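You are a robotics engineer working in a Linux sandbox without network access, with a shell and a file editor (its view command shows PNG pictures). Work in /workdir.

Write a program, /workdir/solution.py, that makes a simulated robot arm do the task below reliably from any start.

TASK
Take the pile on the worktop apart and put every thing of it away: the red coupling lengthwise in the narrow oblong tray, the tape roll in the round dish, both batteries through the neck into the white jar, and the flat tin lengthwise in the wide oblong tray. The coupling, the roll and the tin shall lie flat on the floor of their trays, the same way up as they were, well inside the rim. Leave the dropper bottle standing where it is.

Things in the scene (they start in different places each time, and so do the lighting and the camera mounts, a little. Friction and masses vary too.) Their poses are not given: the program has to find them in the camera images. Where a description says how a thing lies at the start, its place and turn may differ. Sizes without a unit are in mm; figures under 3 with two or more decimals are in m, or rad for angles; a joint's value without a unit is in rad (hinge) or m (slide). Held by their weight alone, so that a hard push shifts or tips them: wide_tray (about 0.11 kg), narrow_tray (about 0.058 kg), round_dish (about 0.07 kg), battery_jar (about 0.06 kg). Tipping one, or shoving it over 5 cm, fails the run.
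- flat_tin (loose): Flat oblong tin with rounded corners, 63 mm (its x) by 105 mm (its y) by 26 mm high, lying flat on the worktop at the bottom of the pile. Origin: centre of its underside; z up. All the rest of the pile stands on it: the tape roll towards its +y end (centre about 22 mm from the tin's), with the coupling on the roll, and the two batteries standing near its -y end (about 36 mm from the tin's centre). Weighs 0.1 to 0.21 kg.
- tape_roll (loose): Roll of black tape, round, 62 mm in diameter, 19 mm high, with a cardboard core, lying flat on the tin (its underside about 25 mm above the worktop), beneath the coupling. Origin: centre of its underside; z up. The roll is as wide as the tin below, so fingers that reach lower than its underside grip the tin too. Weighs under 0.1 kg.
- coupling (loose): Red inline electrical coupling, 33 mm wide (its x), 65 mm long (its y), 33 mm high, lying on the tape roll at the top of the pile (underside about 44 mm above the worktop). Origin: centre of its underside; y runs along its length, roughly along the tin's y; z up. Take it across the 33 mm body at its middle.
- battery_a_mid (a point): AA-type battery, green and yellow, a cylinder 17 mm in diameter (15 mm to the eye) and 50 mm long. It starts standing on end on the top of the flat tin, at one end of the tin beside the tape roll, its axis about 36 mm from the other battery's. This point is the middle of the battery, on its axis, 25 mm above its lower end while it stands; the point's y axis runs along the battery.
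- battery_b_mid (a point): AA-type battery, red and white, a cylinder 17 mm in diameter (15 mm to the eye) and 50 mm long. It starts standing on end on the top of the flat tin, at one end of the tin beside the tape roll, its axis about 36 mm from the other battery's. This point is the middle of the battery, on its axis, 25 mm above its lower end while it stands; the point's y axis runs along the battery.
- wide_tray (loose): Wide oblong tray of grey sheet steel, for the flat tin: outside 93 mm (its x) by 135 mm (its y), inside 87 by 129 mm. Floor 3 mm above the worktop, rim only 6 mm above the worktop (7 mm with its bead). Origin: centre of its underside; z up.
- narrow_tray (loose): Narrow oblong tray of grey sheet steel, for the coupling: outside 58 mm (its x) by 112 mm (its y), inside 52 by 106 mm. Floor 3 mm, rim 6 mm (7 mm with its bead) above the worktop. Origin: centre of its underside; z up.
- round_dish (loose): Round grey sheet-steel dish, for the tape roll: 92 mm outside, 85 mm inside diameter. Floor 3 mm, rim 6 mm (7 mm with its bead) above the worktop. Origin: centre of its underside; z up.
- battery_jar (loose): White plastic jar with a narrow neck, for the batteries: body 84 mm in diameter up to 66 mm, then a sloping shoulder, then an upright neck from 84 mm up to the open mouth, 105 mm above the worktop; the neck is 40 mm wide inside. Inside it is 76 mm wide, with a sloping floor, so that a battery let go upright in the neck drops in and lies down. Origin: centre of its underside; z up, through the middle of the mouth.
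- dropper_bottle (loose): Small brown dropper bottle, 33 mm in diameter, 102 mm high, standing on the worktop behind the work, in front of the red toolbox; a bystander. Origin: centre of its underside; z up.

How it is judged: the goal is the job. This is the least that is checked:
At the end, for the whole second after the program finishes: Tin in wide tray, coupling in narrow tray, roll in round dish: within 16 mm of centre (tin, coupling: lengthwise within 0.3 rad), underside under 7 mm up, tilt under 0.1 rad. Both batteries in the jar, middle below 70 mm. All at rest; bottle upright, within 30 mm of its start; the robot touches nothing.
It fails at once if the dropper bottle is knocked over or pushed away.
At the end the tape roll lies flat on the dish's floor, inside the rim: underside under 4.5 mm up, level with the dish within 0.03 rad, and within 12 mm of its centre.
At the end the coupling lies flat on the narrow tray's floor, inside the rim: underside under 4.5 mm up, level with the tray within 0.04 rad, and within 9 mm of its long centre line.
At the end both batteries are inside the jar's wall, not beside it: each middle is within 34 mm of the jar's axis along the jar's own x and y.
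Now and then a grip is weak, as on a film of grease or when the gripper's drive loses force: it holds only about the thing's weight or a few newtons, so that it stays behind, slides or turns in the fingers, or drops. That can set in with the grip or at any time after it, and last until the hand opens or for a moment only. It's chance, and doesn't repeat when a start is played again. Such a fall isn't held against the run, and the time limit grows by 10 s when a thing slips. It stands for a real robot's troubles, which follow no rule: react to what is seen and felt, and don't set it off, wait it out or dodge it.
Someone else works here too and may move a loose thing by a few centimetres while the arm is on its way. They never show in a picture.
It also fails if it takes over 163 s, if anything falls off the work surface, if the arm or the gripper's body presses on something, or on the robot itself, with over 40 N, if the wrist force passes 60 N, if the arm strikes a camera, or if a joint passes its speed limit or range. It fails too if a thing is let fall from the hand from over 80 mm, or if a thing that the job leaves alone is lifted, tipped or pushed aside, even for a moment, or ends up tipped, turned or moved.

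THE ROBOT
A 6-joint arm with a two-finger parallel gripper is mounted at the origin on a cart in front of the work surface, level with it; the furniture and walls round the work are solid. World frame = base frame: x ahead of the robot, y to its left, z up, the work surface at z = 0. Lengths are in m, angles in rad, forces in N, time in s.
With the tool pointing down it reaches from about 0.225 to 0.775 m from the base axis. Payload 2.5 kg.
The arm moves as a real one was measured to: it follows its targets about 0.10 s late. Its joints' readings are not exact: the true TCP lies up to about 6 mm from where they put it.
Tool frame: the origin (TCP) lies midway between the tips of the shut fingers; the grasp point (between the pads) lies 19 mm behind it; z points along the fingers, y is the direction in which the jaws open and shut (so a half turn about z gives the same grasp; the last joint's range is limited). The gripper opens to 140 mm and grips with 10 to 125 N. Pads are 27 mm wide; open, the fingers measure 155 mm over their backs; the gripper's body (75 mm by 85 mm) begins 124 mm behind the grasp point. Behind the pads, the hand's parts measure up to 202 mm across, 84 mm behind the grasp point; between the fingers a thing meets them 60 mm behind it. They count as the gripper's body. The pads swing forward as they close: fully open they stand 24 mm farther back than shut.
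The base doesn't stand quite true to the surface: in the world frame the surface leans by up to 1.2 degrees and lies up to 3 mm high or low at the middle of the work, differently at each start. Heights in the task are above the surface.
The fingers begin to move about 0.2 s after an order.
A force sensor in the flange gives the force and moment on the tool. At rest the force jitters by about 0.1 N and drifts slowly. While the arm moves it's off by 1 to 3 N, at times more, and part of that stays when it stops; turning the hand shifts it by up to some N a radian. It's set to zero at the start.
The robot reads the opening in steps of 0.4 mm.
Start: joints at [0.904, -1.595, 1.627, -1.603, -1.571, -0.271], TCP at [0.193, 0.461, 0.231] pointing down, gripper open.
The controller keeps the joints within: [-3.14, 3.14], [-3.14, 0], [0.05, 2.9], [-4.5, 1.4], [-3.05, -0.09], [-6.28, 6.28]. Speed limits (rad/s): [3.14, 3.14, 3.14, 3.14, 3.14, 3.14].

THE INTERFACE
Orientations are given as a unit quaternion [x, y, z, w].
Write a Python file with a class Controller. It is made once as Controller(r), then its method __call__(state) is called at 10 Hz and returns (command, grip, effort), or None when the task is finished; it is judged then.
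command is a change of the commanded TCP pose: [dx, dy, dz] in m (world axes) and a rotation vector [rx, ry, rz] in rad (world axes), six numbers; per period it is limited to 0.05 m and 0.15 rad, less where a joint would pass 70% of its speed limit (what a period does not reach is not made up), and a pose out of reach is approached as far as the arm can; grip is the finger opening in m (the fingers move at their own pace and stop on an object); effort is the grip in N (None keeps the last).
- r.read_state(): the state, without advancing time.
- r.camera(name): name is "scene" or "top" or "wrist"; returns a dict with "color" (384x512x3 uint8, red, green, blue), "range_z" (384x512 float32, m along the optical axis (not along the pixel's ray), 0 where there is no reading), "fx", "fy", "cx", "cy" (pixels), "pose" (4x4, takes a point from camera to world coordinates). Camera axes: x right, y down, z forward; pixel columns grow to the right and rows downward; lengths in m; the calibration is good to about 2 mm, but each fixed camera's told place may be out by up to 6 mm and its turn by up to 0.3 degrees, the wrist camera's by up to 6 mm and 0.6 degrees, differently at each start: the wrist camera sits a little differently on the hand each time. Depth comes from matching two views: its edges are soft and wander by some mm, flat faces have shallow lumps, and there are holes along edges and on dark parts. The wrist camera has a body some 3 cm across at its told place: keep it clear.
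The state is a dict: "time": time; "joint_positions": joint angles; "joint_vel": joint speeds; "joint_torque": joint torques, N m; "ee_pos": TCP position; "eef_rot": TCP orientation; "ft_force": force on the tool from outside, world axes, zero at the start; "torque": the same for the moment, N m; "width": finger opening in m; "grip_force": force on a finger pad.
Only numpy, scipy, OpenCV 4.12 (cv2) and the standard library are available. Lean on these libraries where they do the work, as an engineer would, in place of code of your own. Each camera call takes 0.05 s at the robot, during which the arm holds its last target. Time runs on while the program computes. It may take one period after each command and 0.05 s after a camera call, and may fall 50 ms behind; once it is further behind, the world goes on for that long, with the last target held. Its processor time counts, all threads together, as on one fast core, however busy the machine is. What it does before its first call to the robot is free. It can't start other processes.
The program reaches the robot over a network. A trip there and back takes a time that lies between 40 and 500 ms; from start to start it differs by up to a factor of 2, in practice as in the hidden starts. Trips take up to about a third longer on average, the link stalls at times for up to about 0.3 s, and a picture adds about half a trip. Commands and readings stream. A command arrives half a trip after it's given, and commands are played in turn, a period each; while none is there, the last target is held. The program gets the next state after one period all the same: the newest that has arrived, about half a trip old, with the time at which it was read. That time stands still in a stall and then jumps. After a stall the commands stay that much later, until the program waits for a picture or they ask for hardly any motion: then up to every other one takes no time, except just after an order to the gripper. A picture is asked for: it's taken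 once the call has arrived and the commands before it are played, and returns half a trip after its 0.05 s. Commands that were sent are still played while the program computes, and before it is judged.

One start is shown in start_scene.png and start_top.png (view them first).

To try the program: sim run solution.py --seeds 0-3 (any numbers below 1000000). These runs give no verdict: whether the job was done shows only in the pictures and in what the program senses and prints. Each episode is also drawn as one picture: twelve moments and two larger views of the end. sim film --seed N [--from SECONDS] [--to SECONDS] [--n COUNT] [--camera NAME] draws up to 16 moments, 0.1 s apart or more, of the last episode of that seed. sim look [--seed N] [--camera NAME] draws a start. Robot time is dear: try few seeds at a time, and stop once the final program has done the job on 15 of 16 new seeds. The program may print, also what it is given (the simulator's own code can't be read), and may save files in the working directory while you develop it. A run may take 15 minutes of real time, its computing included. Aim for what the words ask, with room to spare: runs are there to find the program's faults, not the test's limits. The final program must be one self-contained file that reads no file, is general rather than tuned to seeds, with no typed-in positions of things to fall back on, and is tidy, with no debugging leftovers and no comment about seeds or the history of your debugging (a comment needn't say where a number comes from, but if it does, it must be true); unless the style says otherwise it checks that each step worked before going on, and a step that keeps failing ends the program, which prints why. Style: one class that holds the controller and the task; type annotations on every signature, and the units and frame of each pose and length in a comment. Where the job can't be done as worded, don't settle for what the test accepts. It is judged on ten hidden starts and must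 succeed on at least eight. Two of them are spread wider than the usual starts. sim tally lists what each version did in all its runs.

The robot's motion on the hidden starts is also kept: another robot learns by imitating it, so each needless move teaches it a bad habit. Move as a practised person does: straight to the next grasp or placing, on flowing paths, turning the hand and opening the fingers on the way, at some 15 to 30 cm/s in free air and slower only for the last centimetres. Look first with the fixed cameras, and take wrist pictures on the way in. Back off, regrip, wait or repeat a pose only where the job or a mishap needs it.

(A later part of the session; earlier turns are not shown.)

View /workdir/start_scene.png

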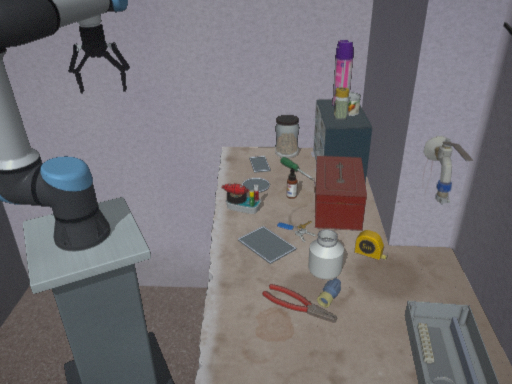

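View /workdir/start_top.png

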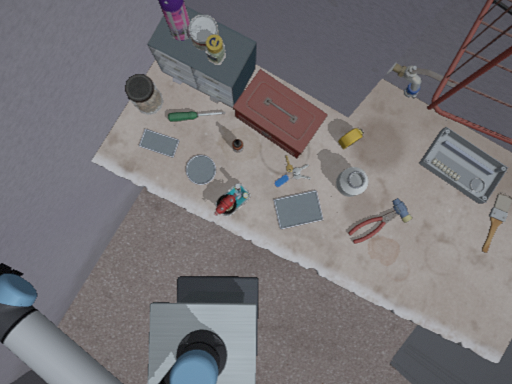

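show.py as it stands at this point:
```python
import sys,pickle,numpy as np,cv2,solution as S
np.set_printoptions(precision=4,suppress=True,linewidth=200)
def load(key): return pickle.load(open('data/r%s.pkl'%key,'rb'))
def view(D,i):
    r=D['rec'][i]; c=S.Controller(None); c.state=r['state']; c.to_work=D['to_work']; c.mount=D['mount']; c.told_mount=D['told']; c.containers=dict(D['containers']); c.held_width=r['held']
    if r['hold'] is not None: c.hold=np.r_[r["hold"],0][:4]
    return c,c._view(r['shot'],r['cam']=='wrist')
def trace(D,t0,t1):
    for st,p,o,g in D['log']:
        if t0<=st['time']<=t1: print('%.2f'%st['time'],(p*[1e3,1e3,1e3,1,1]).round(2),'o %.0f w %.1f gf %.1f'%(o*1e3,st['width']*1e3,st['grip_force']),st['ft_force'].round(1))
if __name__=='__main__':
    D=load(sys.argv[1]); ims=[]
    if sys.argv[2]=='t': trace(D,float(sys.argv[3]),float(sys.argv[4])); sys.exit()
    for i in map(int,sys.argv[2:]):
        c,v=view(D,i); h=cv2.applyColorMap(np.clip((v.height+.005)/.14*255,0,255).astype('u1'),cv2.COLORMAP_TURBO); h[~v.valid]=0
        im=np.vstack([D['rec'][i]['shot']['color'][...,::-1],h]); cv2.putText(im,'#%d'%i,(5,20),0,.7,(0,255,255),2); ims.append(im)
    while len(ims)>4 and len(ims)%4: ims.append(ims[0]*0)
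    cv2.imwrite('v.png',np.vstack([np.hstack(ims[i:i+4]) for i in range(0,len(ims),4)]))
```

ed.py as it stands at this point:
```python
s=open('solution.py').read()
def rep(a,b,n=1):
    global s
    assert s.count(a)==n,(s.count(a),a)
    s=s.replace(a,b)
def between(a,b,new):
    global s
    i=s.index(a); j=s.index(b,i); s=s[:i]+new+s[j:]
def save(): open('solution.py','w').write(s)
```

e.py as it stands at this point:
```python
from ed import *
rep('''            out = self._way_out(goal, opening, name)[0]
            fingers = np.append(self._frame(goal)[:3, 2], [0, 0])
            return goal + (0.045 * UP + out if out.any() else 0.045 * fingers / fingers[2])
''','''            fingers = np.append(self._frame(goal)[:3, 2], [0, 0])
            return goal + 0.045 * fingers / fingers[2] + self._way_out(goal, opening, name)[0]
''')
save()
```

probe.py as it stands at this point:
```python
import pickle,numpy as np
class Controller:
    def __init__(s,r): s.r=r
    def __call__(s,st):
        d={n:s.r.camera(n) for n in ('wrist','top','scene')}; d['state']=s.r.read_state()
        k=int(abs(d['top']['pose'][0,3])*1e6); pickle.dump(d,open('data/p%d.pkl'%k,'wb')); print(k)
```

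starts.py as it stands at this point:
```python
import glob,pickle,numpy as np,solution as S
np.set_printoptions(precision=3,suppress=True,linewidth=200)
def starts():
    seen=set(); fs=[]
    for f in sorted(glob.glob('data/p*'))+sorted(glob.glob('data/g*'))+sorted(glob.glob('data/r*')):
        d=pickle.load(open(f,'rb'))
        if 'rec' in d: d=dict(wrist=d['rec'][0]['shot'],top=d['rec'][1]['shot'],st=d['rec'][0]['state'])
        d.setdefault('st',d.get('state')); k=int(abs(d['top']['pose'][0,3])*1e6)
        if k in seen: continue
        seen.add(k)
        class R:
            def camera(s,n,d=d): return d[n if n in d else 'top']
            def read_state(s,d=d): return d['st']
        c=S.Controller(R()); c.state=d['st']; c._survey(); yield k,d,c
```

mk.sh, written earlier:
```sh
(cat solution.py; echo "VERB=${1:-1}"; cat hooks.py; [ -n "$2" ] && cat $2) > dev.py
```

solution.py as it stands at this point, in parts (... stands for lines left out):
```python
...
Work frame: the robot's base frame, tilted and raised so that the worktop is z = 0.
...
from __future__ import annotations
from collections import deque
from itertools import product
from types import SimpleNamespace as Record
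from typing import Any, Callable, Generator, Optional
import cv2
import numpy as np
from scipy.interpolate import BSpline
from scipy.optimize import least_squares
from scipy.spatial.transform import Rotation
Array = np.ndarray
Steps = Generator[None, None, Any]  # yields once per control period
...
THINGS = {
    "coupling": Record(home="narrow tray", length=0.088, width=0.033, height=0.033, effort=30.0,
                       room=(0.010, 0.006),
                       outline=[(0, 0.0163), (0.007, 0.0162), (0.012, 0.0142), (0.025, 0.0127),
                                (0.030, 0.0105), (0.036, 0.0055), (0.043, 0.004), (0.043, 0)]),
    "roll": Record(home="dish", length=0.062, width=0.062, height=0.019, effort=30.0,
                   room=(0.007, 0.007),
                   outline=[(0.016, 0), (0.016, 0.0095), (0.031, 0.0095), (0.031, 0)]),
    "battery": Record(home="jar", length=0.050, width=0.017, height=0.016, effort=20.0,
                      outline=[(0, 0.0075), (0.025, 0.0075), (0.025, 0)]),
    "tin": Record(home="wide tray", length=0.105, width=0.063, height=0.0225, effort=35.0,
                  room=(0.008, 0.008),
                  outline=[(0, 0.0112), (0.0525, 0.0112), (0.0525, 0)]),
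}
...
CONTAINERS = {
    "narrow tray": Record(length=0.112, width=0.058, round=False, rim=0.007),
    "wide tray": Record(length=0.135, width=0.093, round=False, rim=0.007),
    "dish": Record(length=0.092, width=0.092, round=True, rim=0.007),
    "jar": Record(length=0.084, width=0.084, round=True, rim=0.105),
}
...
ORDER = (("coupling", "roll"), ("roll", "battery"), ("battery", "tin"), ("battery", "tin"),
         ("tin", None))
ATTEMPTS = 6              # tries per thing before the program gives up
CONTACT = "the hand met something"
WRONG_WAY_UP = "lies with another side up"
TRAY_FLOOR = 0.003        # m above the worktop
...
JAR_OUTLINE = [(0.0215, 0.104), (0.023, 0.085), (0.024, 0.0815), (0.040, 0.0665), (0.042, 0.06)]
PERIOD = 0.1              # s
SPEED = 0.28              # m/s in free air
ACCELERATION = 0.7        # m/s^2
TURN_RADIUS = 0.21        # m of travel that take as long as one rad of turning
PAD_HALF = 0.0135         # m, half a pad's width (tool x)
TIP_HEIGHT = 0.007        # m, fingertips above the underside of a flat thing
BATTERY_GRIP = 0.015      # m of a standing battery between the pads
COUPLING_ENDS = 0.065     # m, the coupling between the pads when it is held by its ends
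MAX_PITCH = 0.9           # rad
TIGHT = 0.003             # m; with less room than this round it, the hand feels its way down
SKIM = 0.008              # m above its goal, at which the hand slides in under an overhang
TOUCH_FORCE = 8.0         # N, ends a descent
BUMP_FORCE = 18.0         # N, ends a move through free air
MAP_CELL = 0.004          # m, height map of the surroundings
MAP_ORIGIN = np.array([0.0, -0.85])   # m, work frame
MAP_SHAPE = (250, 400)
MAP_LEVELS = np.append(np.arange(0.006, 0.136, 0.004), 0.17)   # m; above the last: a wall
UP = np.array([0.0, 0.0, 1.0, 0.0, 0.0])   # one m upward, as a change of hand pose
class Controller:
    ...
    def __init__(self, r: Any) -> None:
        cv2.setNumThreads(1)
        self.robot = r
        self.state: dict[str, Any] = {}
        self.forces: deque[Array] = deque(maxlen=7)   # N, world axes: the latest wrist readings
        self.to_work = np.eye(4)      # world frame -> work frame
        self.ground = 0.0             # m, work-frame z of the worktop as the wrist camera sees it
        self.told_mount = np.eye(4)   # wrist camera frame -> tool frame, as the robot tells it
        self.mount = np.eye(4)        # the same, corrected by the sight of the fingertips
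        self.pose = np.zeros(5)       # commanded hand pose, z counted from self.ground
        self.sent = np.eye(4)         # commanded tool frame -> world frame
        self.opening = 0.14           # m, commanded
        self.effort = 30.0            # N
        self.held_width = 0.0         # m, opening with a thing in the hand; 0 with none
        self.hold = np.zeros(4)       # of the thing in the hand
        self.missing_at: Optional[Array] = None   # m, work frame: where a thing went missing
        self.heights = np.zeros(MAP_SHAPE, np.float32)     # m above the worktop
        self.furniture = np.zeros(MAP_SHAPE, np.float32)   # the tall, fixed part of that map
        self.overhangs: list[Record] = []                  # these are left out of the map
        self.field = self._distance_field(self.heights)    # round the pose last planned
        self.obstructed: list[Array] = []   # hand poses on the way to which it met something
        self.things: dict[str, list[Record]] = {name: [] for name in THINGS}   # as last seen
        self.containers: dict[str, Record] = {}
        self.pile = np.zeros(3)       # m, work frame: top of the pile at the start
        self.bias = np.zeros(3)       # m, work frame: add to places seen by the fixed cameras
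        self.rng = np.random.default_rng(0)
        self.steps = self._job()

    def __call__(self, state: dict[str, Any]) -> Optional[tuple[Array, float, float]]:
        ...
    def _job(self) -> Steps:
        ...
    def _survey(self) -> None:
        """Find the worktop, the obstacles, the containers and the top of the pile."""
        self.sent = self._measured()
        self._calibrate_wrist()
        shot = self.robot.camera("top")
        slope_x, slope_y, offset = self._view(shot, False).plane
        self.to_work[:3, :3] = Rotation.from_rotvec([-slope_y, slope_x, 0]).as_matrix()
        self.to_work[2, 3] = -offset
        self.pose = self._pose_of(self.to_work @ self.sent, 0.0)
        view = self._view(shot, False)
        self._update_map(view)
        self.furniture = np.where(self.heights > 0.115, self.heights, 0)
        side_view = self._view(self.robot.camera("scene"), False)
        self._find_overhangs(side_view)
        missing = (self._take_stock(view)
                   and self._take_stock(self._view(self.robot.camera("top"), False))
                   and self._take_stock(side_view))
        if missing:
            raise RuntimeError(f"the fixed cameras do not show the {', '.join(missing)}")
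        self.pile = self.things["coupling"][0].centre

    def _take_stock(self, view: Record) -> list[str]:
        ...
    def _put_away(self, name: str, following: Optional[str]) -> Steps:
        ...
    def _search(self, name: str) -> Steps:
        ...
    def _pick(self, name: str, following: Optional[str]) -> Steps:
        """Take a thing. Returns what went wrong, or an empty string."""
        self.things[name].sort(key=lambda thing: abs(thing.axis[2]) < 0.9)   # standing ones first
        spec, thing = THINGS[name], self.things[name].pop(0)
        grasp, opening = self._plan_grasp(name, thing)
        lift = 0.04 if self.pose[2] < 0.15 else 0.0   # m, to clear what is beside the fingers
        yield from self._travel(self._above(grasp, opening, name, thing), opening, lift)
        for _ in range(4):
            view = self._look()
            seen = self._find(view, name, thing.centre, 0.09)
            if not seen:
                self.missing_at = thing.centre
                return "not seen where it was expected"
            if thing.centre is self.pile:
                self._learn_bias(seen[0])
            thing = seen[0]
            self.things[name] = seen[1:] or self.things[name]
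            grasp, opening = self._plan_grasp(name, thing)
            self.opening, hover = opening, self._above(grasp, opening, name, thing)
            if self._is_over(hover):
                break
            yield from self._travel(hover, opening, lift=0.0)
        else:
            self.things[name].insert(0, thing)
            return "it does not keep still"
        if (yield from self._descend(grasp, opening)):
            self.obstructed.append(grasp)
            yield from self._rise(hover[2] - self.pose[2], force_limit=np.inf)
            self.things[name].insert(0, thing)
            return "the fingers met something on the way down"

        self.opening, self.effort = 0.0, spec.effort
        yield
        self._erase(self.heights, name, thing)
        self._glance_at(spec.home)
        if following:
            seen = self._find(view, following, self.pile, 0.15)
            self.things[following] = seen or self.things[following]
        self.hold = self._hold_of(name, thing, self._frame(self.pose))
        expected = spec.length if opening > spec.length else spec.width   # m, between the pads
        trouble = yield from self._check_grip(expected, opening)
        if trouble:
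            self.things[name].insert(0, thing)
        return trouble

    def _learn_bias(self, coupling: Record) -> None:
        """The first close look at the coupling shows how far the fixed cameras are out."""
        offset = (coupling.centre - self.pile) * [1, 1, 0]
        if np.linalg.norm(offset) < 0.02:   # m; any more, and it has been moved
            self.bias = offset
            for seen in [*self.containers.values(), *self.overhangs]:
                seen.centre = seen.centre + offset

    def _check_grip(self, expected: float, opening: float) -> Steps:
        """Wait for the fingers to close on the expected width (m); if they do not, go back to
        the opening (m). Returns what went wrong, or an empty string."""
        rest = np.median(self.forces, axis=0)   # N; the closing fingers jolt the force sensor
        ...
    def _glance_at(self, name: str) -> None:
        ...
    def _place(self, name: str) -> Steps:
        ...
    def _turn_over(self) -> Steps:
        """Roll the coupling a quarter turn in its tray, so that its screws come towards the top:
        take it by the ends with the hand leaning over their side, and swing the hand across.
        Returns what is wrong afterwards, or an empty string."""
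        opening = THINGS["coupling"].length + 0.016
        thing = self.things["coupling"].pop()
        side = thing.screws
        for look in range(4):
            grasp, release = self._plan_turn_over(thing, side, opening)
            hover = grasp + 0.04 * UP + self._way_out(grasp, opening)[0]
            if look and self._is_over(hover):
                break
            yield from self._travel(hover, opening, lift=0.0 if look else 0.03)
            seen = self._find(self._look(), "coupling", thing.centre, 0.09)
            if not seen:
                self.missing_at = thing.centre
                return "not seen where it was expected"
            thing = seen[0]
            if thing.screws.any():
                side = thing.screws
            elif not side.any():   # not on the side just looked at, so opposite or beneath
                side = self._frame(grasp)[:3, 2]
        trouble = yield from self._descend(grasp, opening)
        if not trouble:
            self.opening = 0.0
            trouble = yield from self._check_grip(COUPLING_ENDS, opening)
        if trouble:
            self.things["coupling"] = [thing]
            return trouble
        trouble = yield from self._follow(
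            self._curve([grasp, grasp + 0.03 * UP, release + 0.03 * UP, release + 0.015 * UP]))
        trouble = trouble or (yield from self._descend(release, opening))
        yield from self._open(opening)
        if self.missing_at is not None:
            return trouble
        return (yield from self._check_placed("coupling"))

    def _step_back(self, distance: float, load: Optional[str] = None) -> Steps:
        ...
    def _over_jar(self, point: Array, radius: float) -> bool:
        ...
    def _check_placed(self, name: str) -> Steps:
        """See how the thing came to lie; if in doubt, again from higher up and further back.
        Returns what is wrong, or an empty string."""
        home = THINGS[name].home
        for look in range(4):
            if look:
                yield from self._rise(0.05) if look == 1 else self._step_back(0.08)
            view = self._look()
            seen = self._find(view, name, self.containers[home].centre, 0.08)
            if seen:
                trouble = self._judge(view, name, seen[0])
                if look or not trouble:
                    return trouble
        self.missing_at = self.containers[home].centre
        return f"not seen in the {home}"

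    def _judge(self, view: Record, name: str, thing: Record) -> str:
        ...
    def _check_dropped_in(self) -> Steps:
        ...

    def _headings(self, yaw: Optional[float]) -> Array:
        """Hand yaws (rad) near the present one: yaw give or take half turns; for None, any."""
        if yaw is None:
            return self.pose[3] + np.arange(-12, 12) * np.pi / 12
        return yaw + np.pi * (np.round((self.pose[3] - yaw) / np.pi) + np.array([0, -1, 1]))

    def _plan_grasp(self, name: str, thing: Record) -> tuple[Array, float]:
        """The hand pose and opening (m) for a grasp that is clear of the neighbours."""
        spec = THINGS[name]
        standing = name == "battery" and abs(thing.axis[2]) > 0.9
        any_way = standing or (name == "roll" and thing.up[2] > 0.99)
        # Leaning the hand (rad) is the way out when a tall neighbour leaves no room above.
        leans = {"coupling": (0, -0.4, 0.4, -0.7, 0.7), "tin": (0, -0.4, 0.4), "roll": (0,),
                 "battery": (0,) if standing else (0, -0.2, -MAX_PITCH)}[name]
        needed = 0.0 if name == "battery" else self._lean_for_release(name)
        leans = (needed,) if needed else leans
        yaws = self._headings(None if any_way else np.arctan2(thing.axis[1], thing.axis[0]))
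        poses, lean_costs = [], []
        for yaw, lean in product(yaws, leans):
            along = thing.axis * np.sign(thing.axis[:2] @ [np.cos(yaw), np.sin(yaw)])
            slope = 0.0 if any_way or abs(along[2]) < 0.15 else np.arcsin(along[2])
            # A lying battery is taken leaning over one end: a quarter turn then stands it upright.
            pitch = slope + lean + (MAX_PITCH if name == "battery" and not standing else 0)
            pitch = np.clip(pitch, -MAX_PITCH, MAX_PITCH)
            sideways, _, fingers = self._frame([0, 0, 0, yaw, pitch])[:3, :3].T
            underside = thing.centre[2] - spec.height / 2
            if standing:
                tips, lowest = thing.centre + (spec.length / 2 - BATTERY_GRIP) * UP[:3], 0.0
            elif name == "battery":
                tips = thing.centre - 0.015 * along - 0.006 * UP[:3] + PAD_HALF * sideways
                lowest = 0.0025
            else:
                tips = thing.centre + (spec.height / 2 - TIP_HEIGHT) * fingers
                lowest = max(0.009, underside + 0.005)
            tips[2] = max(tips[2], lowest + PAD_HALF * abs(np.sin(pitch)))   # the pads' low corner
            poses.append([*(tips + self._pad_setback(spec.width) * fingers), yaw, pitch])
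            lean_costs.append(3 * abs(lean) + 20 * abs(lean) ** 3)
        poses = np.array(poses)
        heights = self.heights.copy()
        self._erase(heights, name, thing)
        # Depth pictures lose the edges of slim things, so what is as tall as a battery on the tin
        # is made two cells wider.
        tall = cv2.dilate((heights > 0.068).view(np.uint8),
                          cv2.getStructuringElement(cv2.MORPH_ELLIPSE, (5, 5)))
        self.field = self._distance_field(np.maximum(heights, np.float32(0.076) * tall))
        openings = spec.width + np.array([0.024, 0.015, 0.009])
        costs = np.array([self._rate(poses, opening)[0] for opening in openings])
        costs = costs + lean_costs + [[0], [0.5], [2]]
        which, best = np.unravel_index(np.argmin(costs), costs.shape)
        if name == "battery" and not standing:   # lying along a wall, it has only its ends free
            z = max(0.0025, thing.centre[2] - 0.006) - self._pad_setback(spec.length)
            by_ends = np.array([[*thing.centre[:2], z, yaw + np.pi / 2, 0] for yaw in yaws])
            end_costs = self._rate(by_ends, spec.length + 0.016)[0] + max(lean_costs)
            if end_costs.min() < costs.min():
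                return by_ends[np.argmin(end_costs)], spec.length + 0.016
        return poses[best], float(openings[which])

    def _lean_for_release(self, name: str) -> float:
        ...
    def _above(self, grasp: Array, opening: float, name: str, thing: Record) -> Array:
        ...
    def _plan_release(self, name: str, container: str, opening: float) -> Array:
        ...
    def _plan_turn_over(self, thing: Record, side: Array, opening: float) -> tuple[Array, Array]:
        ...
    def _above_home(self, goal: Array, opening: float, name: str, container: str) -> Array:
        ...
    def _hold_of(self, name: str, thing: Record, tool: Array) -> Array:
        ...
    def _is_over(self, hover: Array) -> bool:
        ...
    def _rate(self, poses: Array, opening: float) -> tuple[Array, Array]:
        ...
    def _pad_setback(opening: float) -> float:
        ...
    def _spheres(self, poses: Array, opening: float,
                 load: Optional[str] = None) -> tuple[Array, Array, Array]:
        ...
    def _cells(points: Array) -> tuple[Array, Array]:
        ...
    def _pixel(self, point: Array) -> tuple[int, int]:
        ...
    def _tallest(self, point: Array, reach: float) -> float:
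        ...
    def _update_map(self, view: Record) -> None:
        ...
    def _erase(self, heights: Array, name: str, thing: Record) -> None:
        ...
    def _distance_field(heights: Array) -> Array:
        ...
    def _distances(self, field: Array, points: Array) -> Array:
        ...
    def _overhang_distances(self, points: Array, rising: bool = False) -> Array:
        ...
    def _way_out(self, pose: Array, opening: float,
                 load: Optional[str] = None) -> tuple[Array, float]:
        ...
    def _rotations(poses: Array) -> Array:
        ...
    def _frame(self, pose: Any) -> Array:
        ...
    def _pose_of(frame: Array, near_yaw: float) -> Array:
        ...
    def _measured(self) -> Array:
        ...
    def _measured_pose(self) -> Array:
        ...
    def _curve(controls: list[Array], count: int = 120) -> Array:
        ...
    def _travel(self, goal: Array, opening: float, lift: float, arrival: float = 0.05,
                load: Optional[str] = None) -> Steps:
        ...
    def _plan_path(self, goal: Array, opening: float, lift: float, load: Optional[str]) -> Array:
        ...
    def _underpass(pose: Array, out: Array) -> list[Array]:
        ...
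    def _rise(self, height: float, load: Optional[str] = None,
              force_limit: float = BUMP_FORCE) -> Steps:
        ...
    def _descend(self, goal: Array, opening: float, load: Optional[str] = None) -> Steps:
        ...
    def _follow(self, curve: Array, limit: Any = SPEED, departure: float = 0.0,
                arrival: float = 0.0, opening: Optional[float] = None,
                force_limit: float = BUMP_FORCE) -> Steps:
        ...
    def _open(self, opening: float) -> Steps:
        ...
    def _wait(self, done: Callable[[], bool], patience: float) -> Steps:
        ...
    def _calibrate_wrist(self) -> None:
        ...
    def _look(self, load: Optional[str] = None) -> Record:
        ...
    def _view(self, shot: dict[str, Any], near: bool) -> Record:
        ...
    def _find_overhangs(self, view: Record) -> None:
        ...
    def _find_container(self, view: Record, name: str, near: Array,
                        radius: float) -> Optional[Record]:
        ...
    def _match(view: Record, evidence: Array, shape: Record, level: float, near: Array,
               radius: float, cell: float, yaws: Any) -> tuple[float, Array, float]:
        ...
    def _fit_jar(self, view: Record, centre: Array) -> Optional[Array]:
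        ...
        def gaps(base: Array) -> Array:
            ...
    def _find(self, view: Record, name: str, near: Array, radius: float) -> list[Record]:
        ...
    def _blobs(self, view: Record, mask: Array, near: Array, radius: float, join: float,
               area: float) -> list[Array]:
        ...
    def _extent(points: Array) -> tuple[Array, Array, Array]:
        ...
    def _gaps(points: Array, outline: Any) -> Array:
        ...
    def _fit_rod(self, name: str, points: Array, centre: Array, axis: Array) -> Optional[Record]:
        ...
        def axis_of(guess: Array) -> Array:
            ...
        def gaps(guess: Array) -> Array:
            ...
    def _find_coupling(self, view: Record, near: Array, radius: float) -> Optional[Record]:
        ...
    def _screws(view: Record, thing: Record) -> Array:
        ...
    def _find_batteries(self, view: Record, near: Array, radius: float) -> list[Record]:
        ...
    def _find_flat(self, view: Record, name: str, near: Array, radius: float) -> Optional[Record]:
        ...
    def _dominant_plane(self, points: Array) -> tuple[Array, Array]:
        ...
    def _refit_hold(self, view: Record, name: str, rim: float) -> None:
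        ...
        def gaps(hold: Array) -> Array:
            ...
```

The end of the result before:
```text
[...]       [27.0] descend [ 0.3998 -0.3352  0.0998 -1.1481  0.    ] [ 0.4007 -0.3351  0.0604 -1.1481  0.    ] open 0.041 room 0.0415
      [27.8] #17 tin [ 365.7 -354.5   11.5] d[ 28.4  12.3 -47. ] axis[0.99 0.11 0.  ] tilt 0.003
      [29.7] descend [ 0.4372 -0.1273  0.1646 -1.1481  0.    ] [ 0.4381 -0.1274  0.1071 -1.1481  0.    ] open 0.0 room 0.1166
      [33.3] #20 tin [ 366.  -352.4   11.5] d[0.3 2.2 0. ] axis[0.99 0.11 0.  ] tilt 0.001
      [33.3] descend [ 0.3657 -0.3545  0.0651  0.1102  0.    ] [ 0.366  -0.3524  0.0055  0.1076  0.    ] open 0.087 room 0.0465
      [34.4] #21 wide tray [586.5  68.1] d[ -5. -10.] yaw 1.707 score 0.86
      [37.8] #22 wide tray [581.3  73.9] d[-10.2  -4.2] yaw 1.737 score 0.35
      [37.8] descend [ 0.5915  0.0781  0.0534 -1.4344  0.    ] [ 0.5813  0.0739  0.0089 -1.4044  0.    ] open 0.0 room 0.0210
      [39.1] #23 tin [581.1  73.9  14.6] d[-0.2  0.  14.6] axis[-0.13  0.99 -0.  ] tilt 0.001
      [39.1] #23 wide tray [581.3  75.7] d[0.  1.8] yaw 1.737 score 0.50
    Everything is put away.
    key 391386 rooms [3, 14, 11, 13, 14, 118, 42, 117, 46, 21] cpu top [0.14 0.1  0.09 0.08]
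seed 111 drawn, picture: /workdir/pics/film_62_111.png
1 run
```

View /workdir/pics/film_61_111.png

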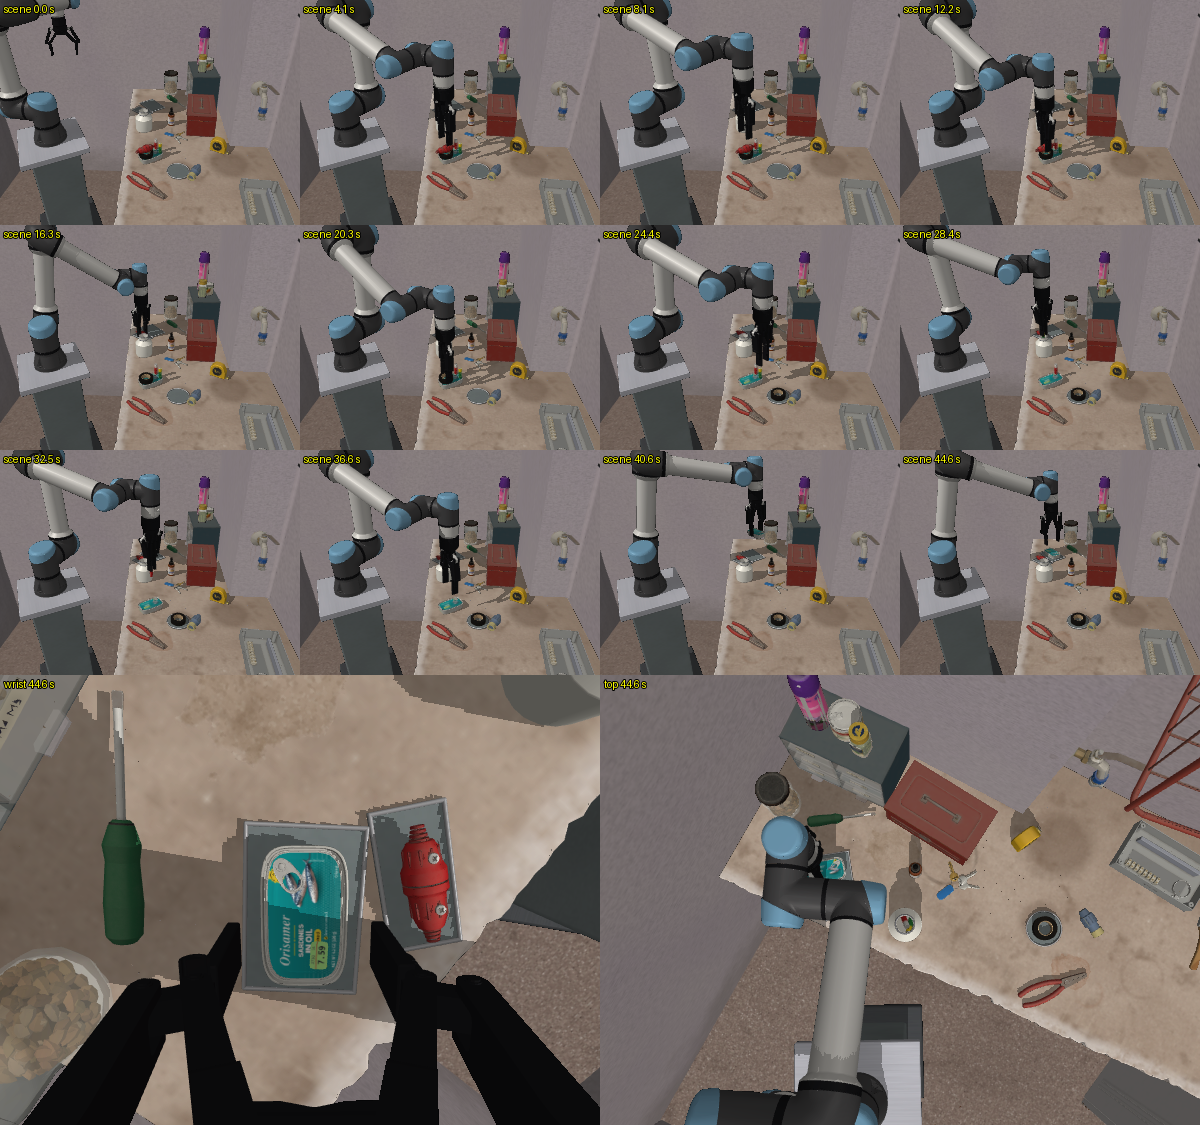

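```bash
cd /workdir && cat > off18.py <<'E'
from show import *
D=load('391386'); c0,v=view(D,1); c0._update_map(v); H=c0.heights
np.set_printoptions(linewidth=250)
def P(H): 
    i,j=c0._cells(np.array([.3424,-.3565])); print((H[i-5:i+6,j-12:j+13]*1e3).round().astype(int))
P(H)
for i in (3,4,5):
    c,v=view(D,i); c.heights=H; c._update_map(v); H=c.heights
    t=c._find(v,'coupling',np.array([.34,-.35,0]),.1)[0]; h=H.copy(); c._erase(h,'coupling',t); P(h); print(c._pose_of(v.tool,0))
E
python3 off18.py
```

```text
[[ 6  1  8  0  0  0  0 66 70 71 75 75 69 56 45 41 39 13  0  3  1  1  0  0  0]
 [ 0 13  0  0  0  0  0  0 72 74 73 74 68 57 47 45 40 28  3  3  0  1  0  0  1]
 [ 6  0  0  0 43  0 60  0 73 72 69 75 68 59 43 44 42 36  0  5  0  0  1  0  0]
 [ 6  0 22  0 51  0 58 70 74 77 73 72 70 64 41 39 43 35  5  0  0  0  0  0  0]
 [ 6  0 21 35 51 57  0 71 75 74 75 76 76 64 35 42 39 42  2  1  1  5  0  0  3]
 [ 7 18  0 34 47 57 62 71 77 74 76 72 73 62 34 43 45 43 21  2  0  2  0  1  3]
 [ 8 15 23 35  0 59  0 73 76 74 76 77 74 69 37 43 43 43 10  0  2  5  1  0  0]
 [ 2 14  0 35 43 52 61 66 73 76 76 69 71 68 36 43 40 42  8  0  0  3  0  0  2]
 [ 5 12  0 32  0  0 55 69 69 74 76 77 73 70 39 47 46 44 13  2  0  0  0  0  0]
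 [ 0  7 14 28  0 41 52 60 66 74 74 70 73 65 46 48 42 33 14  0  0  0  0  0  0]
 [ 1  7 14  0 27  0  0 62 71 74 75 76 69 70 53 46 37 27 15  0  4  0  0  0  2]]
[[ 0  1  1  1  0  0  0 43 43 43 43 43 43 43 43 41 43 43  0  3  1  2  1  1  1]
 [ 1  1  0  1  0  0  0 43 43 43 43 43 43 43 43 43 43 43 43  3  0  1  1  1  0]
 [ 1  1  0  1 43  0 43 43 43 43 43 43 43 43 43 43 43 43 43 44  0  0  1  0  0]
 [ 2  1  0  1 51  0 43 43 43 43 43 43 43 43 43 43 43 43 43 44  0  0  0  2  0]
 [ 0  1  1  0 51 57 43 43 43 43 43 43 43 43 43 43 39 43 43 43  1  5  1  0  1]
 [ 1  0  1  1 47 44 43 43 43 43 43 43 43 43 43 43 43 43 43 44  0  2  0  0  0]
 [ 0  0  0  1  1 59 43 43 43 43 43 43 43 43 43 43 43 43 43 45  2  5  2  1  1]
 [ 1  1  0  1  0 52 43 43 43 43 43 43 43 43 43 43 43 43 43 45  0  0  1  1  1]
 [ 1  1  1  2  2  0 43 43 43 43 43 43 43 43 43 43 43 43 43 43 23  0  2  0  1]
 [ 1  0  1  1  1 41 43 43 43 43 43 43 43 43 43 43 43 43 43 43 23  0  0  2  0]
 [ 0  1  0  0  1  0 23 43 43 43 43 43 43 43 43 43 43 43 43 23 23  0  1  1  0]]
[ 0.3363 -0.3617  0.1059  0.1017 -0.    ]
[[ 1  1  1  0  0  0  0 43 43 43 43 43 43 43 43 43 43 43  0  3  1  2  0  1  0]
 [ 0  0  0  0  0  0  0 43 43 43 43 43 43 43 43 43 43 43 43  3  0  1  1  1  1]
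 [ 1  0  0  0 43  0 43 43 43 43 43 43 43 43 43 43 43 43 43 43  0  0  1  1  1]
 [ 0  1  1  1 51  0 42 43 43 43 43 43 43 43 43 43 43 43 43 44  0  0  2  1  1]
 [ 1  0  1  1 51 57 43 43 43 43 43 43 43 43 43 43 39 43 43 45  1  5  1  0  0]
 [ 1  1  2  1 47 44 43 43 43 43 43 43 43 43 43 43 43 43 43 44 42  2  1  1  1]
 [ 1  1  1  1  0 59 43 43 43 43 43 43 43 43 43 43 43 43 43 45 44  5  1  1  1]
 [ 1  1  1  0  0 52 43 43 43 43 43 43 43 43 43 43 43 43 43 45 45  0  0  0  1]
 [ 1  0  1  0  1 24 43 43 43 43 43 43 43 43 43 43 43 43 43 43 44  0  0  0  1]
 [ 0  0  0  0  0 41 22 43 43 43 43 43 43 43 43 43 43 43 43 43 23  0  0  1  1]
 [ 0  0  0  1  0  0 24 43 43 43 43 43 43 43 43 43 43 43 43 43 25 23  0  1  1]]
[ 0.3388 -0.3572  0.0976  0.1004 -0.3747]
[[ 1  0  1  1  0  0  0 42 42 42 42 42 42 42 42 42 42 42  0  3  1  1  1  0  1]
 [ 0  0  1  1  0  0  0 42 42 42 42 42 42 42 42 42 42 42 43  3  0  1  0  0  1]
 [ 1  0  1  0 43  0 42 42 42 42 42 42 42 42 42 42 42 42 45 42  0  0  1  0  1]
 [ 1  1  1  4 51  0 42 42 42 42 42 42 42 42 42 42 42 42 44 45  0  0  1  0  1]
 [ 1  1  1  0 51 42 42 42 42 42 42 42 42 42 42 42 39 42 45 44  1  1  0  1  3]
 [ 2  0  1  0 47 44 42 42 42 42 42 42 42 42 42 42 42 42 44 44 42  0  0  1  1]
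 [ 1  1  0  1  0 59 42 42 42 42 42 42 42 42 42 42 42 42 42 45 44  0  1  1  1]
 [ 1  1  1  1  0 52 42 42 42 42 42 42 42 42 42 42 42 42 42 44 45  0  0  0  1]
 [ 0  1  0  1  0 24 42 42 42 42 42 42 42 42 42 42 42 42 42 44 24  0  0  1  1]
 [ 1  1  1  0  0 25 42 42 42 42 42 42 42 42 42 42 42 42 42 44 23  0  0  1  0]
 [ 1  1  1  1  0 24 23 42 42 42 42 42 42 42 42 42 42 42 42 23 23 24  0  0  1]]
[ 0.3408 -0.3564  0.0965  0.1023 -0.0233]
```

```bash
cd /workdir && cat > e.py <<'E'
from ed import *
rep('''        self.overhangs: list[Record] = []  ''','''        self.first_map = self.heights                      # as the fixed cameras gave it
        self.overhangs: list[Record] = []  ''')
rep('''        self._find_overhangs(side_view)
''','''        self._find_overhangs(side_view)
        self.first_map = self.heights.copy()
''')
rep('self._learn_bias(seen[0])','self._learn_bias(view, seen[0])')
rep('def _learn_bias(self, coupling: Record)','def _learn_bias(self, view: Record, coupling: Record)')
rep('''                seen.centre = seen.centre + offset
''','''                seen.centre = seen.centre + offset
            cells = np.round(offset[:2] / MAP_CELL).astype(int)
            self.heights = np.roll(self.first_map, cells, (0, 1))
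            self.furniture = np.roll(self.furniture, cells, (0, 1))
            self._update_map(view)
''')
rep('''        for _ in range(4):
            view = self._look()
            seen = self._find(view, name, thing.centre, 0.09)''','''        for look in range(4):
            view = self._look()
            seen = self._find(view, name, thing.centre, 0.09)''')
rep('''            grasp, opening = self._plan_grasp(name, thing)
            self.opening''','''            grasp, opening = self._plan_grasp(name, thing, inertia=0.5 + 10 * look)
            self.opening''')
rep('''    def _plan_grasp(self, name: str, thing: Record) -> tuple[Array, float]:
        """The hand pose and opening (m) for a grasp that is clear of the neighbours."""''','''    def _plan_grasp(self, name: str, thing: Record, inertia: float = 0.0) -> tuple[Array, float]:
        """The hand pose and opening (m) for a grasp that is clear of the neighbours. inertia:
        the added cost (about s) of having to turn or lean the hand anew."""''')
rep('''        costs = costs + lean_costs + [[0], [0.5], [2]]
''','''        anew = np.abs(poses[:, 3:] - self.pose[3:]).max(1) > 0.3
        costs = costs + lean_costs + inertia * anew + [[0], [0.5], [2]]
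''')
rep('''            end_costs = self._rate(by_ends, spec.length + 0.016)[0] + max(lean_costs)
''','''            anew = np.abs(by_ends[:, 3:] - self.pose[3:]).max(1) > 0.3
            end_costs = self._rate(by_ends, spec.length + 0.016)[0] + max(lean_costs) \\
                + inertia * anew
''')
save()
E
python3 e.py; awk 'length>100' solution.py; sh mk.sh 1; sim run dev.py --seeds 111 2>&1 | cut -c1-200 | grep -v "jar\|hold" | (head -12; tail -4)
```

```text
seed 111: ran (38.31 s, 1.02 s of it while the program computed)
  peaks (forces smoothed over 0.04 s; joint_speed as a share of its limit): {'wrist_N': 6.46, 'joint_speed': 0.41}
  printed:
      [0.0] #2 wide tray [586.2  67.6] d[86.2 67.6] yaw 1.707 score 0.86
      [0.0] #2 dish [ 425.  -487.6] d[ -75.  -487.6] yaw 0.000 score 0.90
      [0.0] #2 narrow tray [503.8  27.6] d[ 3.8 27.6] yaw 1.933 score 0.81
      [0.0] #2 coupling [ 337.3 -366.8   58.5] d[-162.7 -366.8   58.5] axis[-1.   -0.09  0.  ] tilt 0.000
      [4.1] #3 coupling [ 342.2 -356.3   59.9] d[ 4.9 10.6  1.4] axis[-1.   -0.09  0.02] tilt 0.016[ 0.036  -0.2305  0.9724]
      [4.1] descend [ 0.3373 -0.3668  0.1032  0.0949  0.    ] [ 0.3422 -0.3563  0.0498  0.0851  0.    ] open 0.057 room 0.0125
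      [5.3] #4 narrow tray [503.7  28.2] d[ -5. -10.] yaw 1.933 score 0.81
      [5.3] #4 roll [ 344.9 -353.4   34. ] d[  7.6  13.5 -24.4] axis[ 1.  0. -0.] tilt 0.004
      [8.2] #5 narrow tray [499.7  34. ] d[-9.  -4.2] yaw 1.993 score 0.42
```

```bash
cd /workdir && sim run probe.py --seeds 200-239 | grep -A3 '^seed.*ran' | grep -v 'peaks\|printed' | paste - - | awk '{printf "%s%s ",$2,$NF}'; cat > off19.py <<'E'
from starts import *
from types import SimpleNamespace as R
for k,d,c in starts():
    if 'scene' not in d: continue
    o=[]; cp=c.things['coupling'][0]
    for name in ('coupling','roll','battery','tin'):
        spec=S.THINGS[name]; lean=0 if name=='battery' else c._lean_for_release(name)
        c.held_width=0
        if name=='coupling':
            g,op=c._plan_grasp(name,cp); o.append('g %.2f %3d'%(g[4],c._rate(g[None],op)[1][0]*1e3)); G=g
        c.held_width=spec.width; c.hold=np.array([0,-.006,-lean,0]) if name!='battery' else np.array([0,.01,-1.57,0]); c.pose=G.copy()
        op=spec.width+.012; g=c._plan_release(name,spec.home,op); room=c._rate(g[None],op)[1][0]; hv=c._above_home(g,op,name,spec.home)
        c.pose=G+.03*S.UP; P=c._plan_path(hv,spec.width,.05,name); ce,r,_=c._spheres(P[15:],spec.width,name); gap=(c._distances(c._distance_field(c.heights),ce)-r).min()
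        o.append('%s %.2f r%3d p%3d%s'%(name[:3],lean,room*1e3,gap*1e3,'!' if min(room,gap)<.005 else ' '))
    J=c.containers['jar'].centre
    print(k,len(c.overhangs),' | '.join(o),'jar-near %d'%(1e3*min(np.linalg.norm((x.centre-J)[:2]) for x in [cp]+[v for n,v in c.containers.items() if n!='jar'])),'ymin %d'%(1e3*min(x.centre[1] for x in c.containers.values())),'pile',(cp.centre[:2]*1e3).round())
E
python3 off19.py
```

```text
200:353318 201:338235 202:389862 203:344754 204:352642 205:350453 206:350513 207:370652 208:395910 209:374750 210:358126 211:374223 212:330379 213:358320 214:352263 215:395440 216:381214 217:396017 218:364680 219:388919 220:366765 221:390317 222:369315 223:332063 224:368603 225:363581 226:404206 227:367967 228:361980 229:367265 230:362198 231:373724 232:381800 233:359529 234:353538 235:389058 236:364766 237:361024 238:364214 239:339825 330379 1 g 0.00  16 | cou 0.00 r 19 p 12  | rol 0.00 r 16 p 19  | bat 0.00 r 23 p  7  | tin 0.00 r 19 p 18  jar-near 141 ymin -433 pile [ 419. -226.]
332063 1 g 0.00  14 | cou 0.00 r 18 p 10  | rol 0.00 r 20 p 17  | bat 0.00 r 66 p  8  | tin 0.00 r 18 p 16  jar-near 163 ymin -471 pile [ 442. -380.]
338235 1 g 0.00   9 | cou 0.00 r 16 p 16  | rol 0.00 r 22 p 22  | bat 0.00 r102 p -4! | tin 0.00 r 19 p 21  jar-near 131 ymin -431 pile [ 490. -146.]
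339825 1 g 0.00   8 | cou 0.00 r 19 p 13  | rol 0.00 r 20 p 20  | bat 0.00 r 93 p -6! | tin 0.00 r 13 p 16  jar-near 142 ymin -533 pile [549.  52.]
344754 1 g 0.00  11 | cou 0.00 r 13 p 16  | rol 0.00 r 16 p 23  | bat 0.00 r101 p  9  | tin 0.00 r 15 p 21  jar-near 127 ymin -273 pile [ 406. -422.]
350453 1 g 0.00   8 | cou 0.00 r 13 p 17  | rol 0.00 r 15 p 17  | bat 0.00 r 67 p 10  | tin 0.00 r 21 p 22  jar-near 118 ymin -503 pile [ 370. -376.]
350513 1 g 0.00  10 | cou 0.00 r 15 p 17  | rol 0.00 r 20 p 24  | bat 0.00 r104 p -2! | tin 0.00 r 22 p 22  jar-near 149 ymin -428 pile [593. 130.]
352263 1 g 0.00  15 | cou 0.00 r 11 p 16  | rol 0.00 r 13 p 21  | bat 0.00 r 21 p -4! | tin 0.00 r 15 p 21  jar-near 114 ymin -511 pile [638.  56.]
352642 1 g 0.00  12 | cou 0.00 r 16 p 14  | rol 0.00 r 26 p 21  | bat 0.00 r 39 p -4! | tin 0.00 r 21 p 19  jar-near 129 ymin -331 pile [502. -97.]
353318 1 g 0.00  10 | cou 0.00 r 18 p 16  | rol 0.00 r 16 p 16  | bat 0.00 r 91 p -2! | tin 0.00 r 19 p 20  jar-near 158 ymin -495 pile [ 440. -235.]
353538 1 g 0.00   7 | cou 0.00 r 13 p 12  | rol 0.00 r 20 p 19  | bat 0.00 r 28 p -7! | tin 0.00 r 20 p 18  jar-near 230 ymin -397 pile [ 460. -311.]
358126 1 g 0.00  14 | cou 0.00 r 13 p 14  | rol 0.00 r 25 p 21  | bat 0.00 r 99 p -5! | tin 0.00 r 16 p 19  jar-near 153 ymin -435 pile [494. -87.]
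358320 1 g 0.00  12 | cou 0.00 r 14 p 14  | rol 0.00 r 18 p 21  | bat 0.00 r 33 p  9  | tin 0.00 r 16 p 19  jar-near 128 ymin -332 pile [ 500. -400.]
359529 1 g 0.00  10 | cou 0.00 r 17 p 15  | rol 0.00 r 16 p 22  | bat 0.00 r102 p -4! | tin 0.00 r 19 p 20  jar-near 169 ymin -413 pile [ 427. -263.]
361024 1 g 0.00  10 | cou 0.00 r 14 p 15  | rol 0.00 r 18 p 23  | bat 0.00 r 53 p  9  | tin 0.00 r 16 p 21  jar-near 128 ymin -296 pile [ 486. -456.]
361980 1 g 0.00  15 | cou 0.00 r 14 p 15  | rol 0.00 r 16 p 22  | bat 0.00 r 80 p -5! | tin 0.00 r 22 p 20  jar-near 125 ymin -426 pile [ 361. -406.]
362198 1 g 0.00   7 | cou 0.00 r 13 p 11  | rol 0.00 r 20 p  7  | bat 0.00 r100 p -5! | tin 0.00 r 19 p  7  jar-near 119 ymin -445 pile [607. 266.]
363581 1 g 0.00   7 | cou 0.00 r 13 p 12  | rol 0.00 r 23 p 19  | bat 0.00 r 85 p -4! | tin 0.00 r 19 p 17  jar-near 155 ymin -328 pile [ 479. -433.]
364214 1 g 0.00   7 | cou 0.00 r 18 p 16  | rol 0.00 r 16 p 23  | bat 0.00 r101 p  9  | tin 0.35 r 19 p 13  jar-near 130 ymin -538 pile [601. 162.]
364680 1 g 0.00   5 | cou 0.00 r 16 p 15  | rol 0.00 r 18 p 22  | bat 0.00 r 72 p -4! | tin 0.00 r 19 p 20  jar-near 93 ymin -305 pile [ 467. -478.]
364766 1 g 0.00   9 | cou 0.00 r 15 p 14  | rol 0.00 r 21 p 20  | bat 0.00 r 69 p -4! | tin 0.00 r 19 p 15  jar-near 107 ymin -491 pile [594.  67.]
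366765 1 g 0.00  10 | cou 0.00 r 23 p 16  | rol 0.00 r 40 p 23  | bat 0.00 r103 p -4! | tin 0.00 r 20 p 21  jar-near 182 ymin -481 pile [579. 124.]
367265 1 g 0.00  14 | cou 0.00 r 13 p 15  | rol 0.00 r 13 p 21  | bat 0.00 r 93 p -4! | tin 0.00 r 21 p 21  jar-near 133 ymin -467 pile [544.  77.]
367967 1 g 0.00  13 | cou 0.00 r 12 p 20  | rol 0.00 r 17 p 27  | bat 0.00 r105 p -2! | tin 0.00 r 18 p 25  jar-near 113 ymin -415 pile [589. 183.]
368603 1 g 0.00   7 | cou 0.00 r 15 p 16  | rol 0.00 r 18 p 23  | bat 0.00 r100 p -2! | tin 0.00 r 15 p 21  jar-near 141 ymin -473 pile [516.  94.]
369315 1 g 0.00   9 | cou 0.00 r 14 p 17  | rol 0.00 r 21 p 24  | bat 0.00 r107 p -3! | tin 0.00 r 20 p 23  jar-near 162 ymin -356 pile [519.  97.]
370354 1 g 0.00  10 | cou 0.00 r 11 p 16  | rol 0.00 r 13 p 23  | bat 0.00 r 92 p -2! | tin 0.35 r 23 p 29  jar-near 140 ymin -517 pile [545. 123.]
370652 1 g 0.00  14 | cou 0.00 r 14 p 19  | rol 0.00 r 15 p 26  | bat 0.00 r 66 p -2! | tin 0.00 r 19 p 24  jar-near 109 ymin -468 pile [508.  40.]
373724 1 g 0.00  11 | cou 0.00 r 14 p 22  | rol 0.00 r 18 p 23  | bat 0.00 r102 p 10  | tin 0.00 r 16 p 22  jar-near 99 ymin -417 pile [624. 110.]
374223 1 g 0.00  11 | cou 0.00 r 14 p 16  | rol 0.00 r 14 p 18  | bat 0.00 r 96 p -4! | tin 0.00 r 22 p 21  jar-near 214 ymin -447 pile [ 437. -199.]
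374750 1 g 0.00   5 | cou 0.00 r 16 p 17  | rol 0.00 r 18 p 12  | bat 0.00 r100 p -2! | tin 0.00 r 16 p 11  jar-near 185 ymin -478 pile [667. 199.]
381214 1 g 0.00  10 | cou 0.00 r 14 p 13  | rol 0.00 r 18 p 19  | bat 0.00 r 88 p -7! | tin 0.00 r 22 p 17  jar-near 208 ymin -471 pile [ 579. -120.]
381800 1 g 0.40   6 | cou 0.00 r 17 p  7  | rol 0.00 r 17 p 16  | bat 0.00 r 95 p -1! | tin 0.00 r 19 p  9  jar-near 153 ymin -438 pile [629. 254.]
381944 1 g 0.35  13 | cou 0.35 r 12 p 17  | rol 0.00 r 30 p 24  | bat 0.00 r100 p  0! | tin 0.00 r 19 p 16  jar-near 223 ymin -540 pile [599.  74.]
388919 1 g 0.00   8 | cou 0.00 r 14 p 17  | rol 0.00 r 17 p 24  | bat 0.00 r 71 p -1! | tin 0.00 r 21 p 22  jar-near 181 ymin -416 pile [621.  61.]
389058 1 g 0.00  10 | cou 0.00 r 17 p 15  | rol 0.00 r 20 p 22  | bat 0.00 r 43 p  9  | tin 0.00 r 16 p 20  jar-near 133 ymin -212 pile [ 460. -397.]
389862 1 g 0.00   5 | cou 0.00 r 14 p 15  | rol 0.00 r 20 p 22  | bat 0.00 r 59 p 10  | tin 0.00 r 22 p 21  jar-near 149 ymin -492 pile [521.  80.]
390317 1 g 0.00   6 | cou 0.00 r 16 p 15  | rol 0.00 r 16 p 22  | bat 0.00 r 54 p  9  | tin 0.00 r 19 p 20  jar-near 150 ymin -501 pile [543. 177.]
395440 1 g 0.00  13 | cou 0.00 r 18 p 16  | rol 0.00 r 16 p 22  | bat 0.00 r103 p -4! | tin 0.00 r 22 p 21  jar-near 134 ymin -485 pile [468. -44.]
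395910 1 g 0.00  13 | cou 0.00 r 15 p 16  | rol 0.00 r 20 p 23  | bat 0.00 r 65 p -7! | tin 0.00 r 19 p 21  jar-near 141 ymin -497 pile [475. -26.]
396017 1 g 0.00   5 | cou 0.00 r 13 p 16  | rol 0.00 r 13 p 23  | bat 0.00 r 65 p -4! | tin 0.00 r 20 p 22  jar-near 144 ymin -416 pile [616. 160.]
404206 1 g 0.00  10 | cou 0.00 r 14 p 19  | rol 0.00 r 20 p 22  | bat 0.00 r 97 p -4! | tin 0.00 r 22 p 24  jar-near 161 ymin -408 pile [ 626. -110.]
404747 1 g 0.00  10 | cou 0.00 r 14 p 15  | rol 0.00 r 22 p 23  | bat 0.00 r 73 p -4! | tin 0.00 r 19 p 21  jar-near 106 ymin -242 pile [ 414. -336.]
390340 1 g 0.00   8 | cou 0.00 r 20 p 17  | rol 0.00 r 11 p 18  | bat 0.00 r 77 p -3! | tin 0.00 r 17 p 23  jar-near 138 ymin -483 pile [554. 191.]
349025 1 g 0.00   6 | cou 0.00 r 16 p 14  | rol 0.00 r 17 p 21  | bat 0.00 r 16 p -3! | tin 0.00 r 19 p 20  jar-near 319 ymin -400 pile [ 453. -284.]
382802 1 g 0.00   7 | cou 0.00 r 14 p 17  | rol 0.00 r 17 p 24  | bat 0.00 r103 p -6! | tin 0.00 r 18 p 22  jar-near 126 ymin -423 pile [585. 143.]
356065 1 g 0.00  10 | cou 0.00 r 19 p 14  | rol 0.00 r 18 p 20  | bat 0.00 r 60 p -6! | tin 0.00 r 16 p 20  jar-near 152 ymin -330 pile [ 513. -445.]
400329 1 g 0.00  16 | cou 0.00 r 21 p 16  | rol 0.00 r 20 p 23  | bat 0.00 r110 p -7! | tin 0.00 r 17 p 21  jar-near 164 ymin -415 pile [ 558. -108.]
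359231 1 g 0.00   8 | cou 0.00 r 14 p 12  | rol 0.00 r 17 p 19  | bat 0.00 r107 p -4! | tin 0.00 r 21 p 17  jar-near 105 ymin -488 pile [619. 121.]
363465 1 g 0.00  14 | cou 0.00 r 21 p 16  | rol 0.00 r 21 p 23  | bat 0.00 r 31 p -4! | tin 0.00 r 18 p 21  jar-near 160 ymin -436 pile [ 549. -108.]
386397 1 g 0.00  14 | cou 0.00 r 14 p 15  | rol 0.00 r 20 p 22  | bat 0.00 r 82 p -2! | tin 0.00 r 25 p 21  jar-near 158 ymin -483 pile [ 398. -276.]
370642 1 g 0.00   9 | cou 0.00 r 10 p 11  | rol 0.00 r 13 p 17  | bat 0.00 r100 p -2! | tin 0.00 r 26 p 17  jar-near 158 ymin -522 pile [ 494. -371.]
375016 1 g 0.00  10 | cou 0.00 r 15 p 15  | rol 0.00 r 21 p 22  | bat 0.00 r104 p-12! | tin 0.00 r 17 p 20  jar-near 130 ymin -411 pile [ 505. -132.]
367226 1 g 0.00  10 | cou 0.00 r 13 p 13  | rol 0.00 r 20 p 22  | bat 0.00 r 98 p -4! | tin 0.00 r 25 p 20  jar-near 129 ymin -438 pile [ 431. -332.]
```

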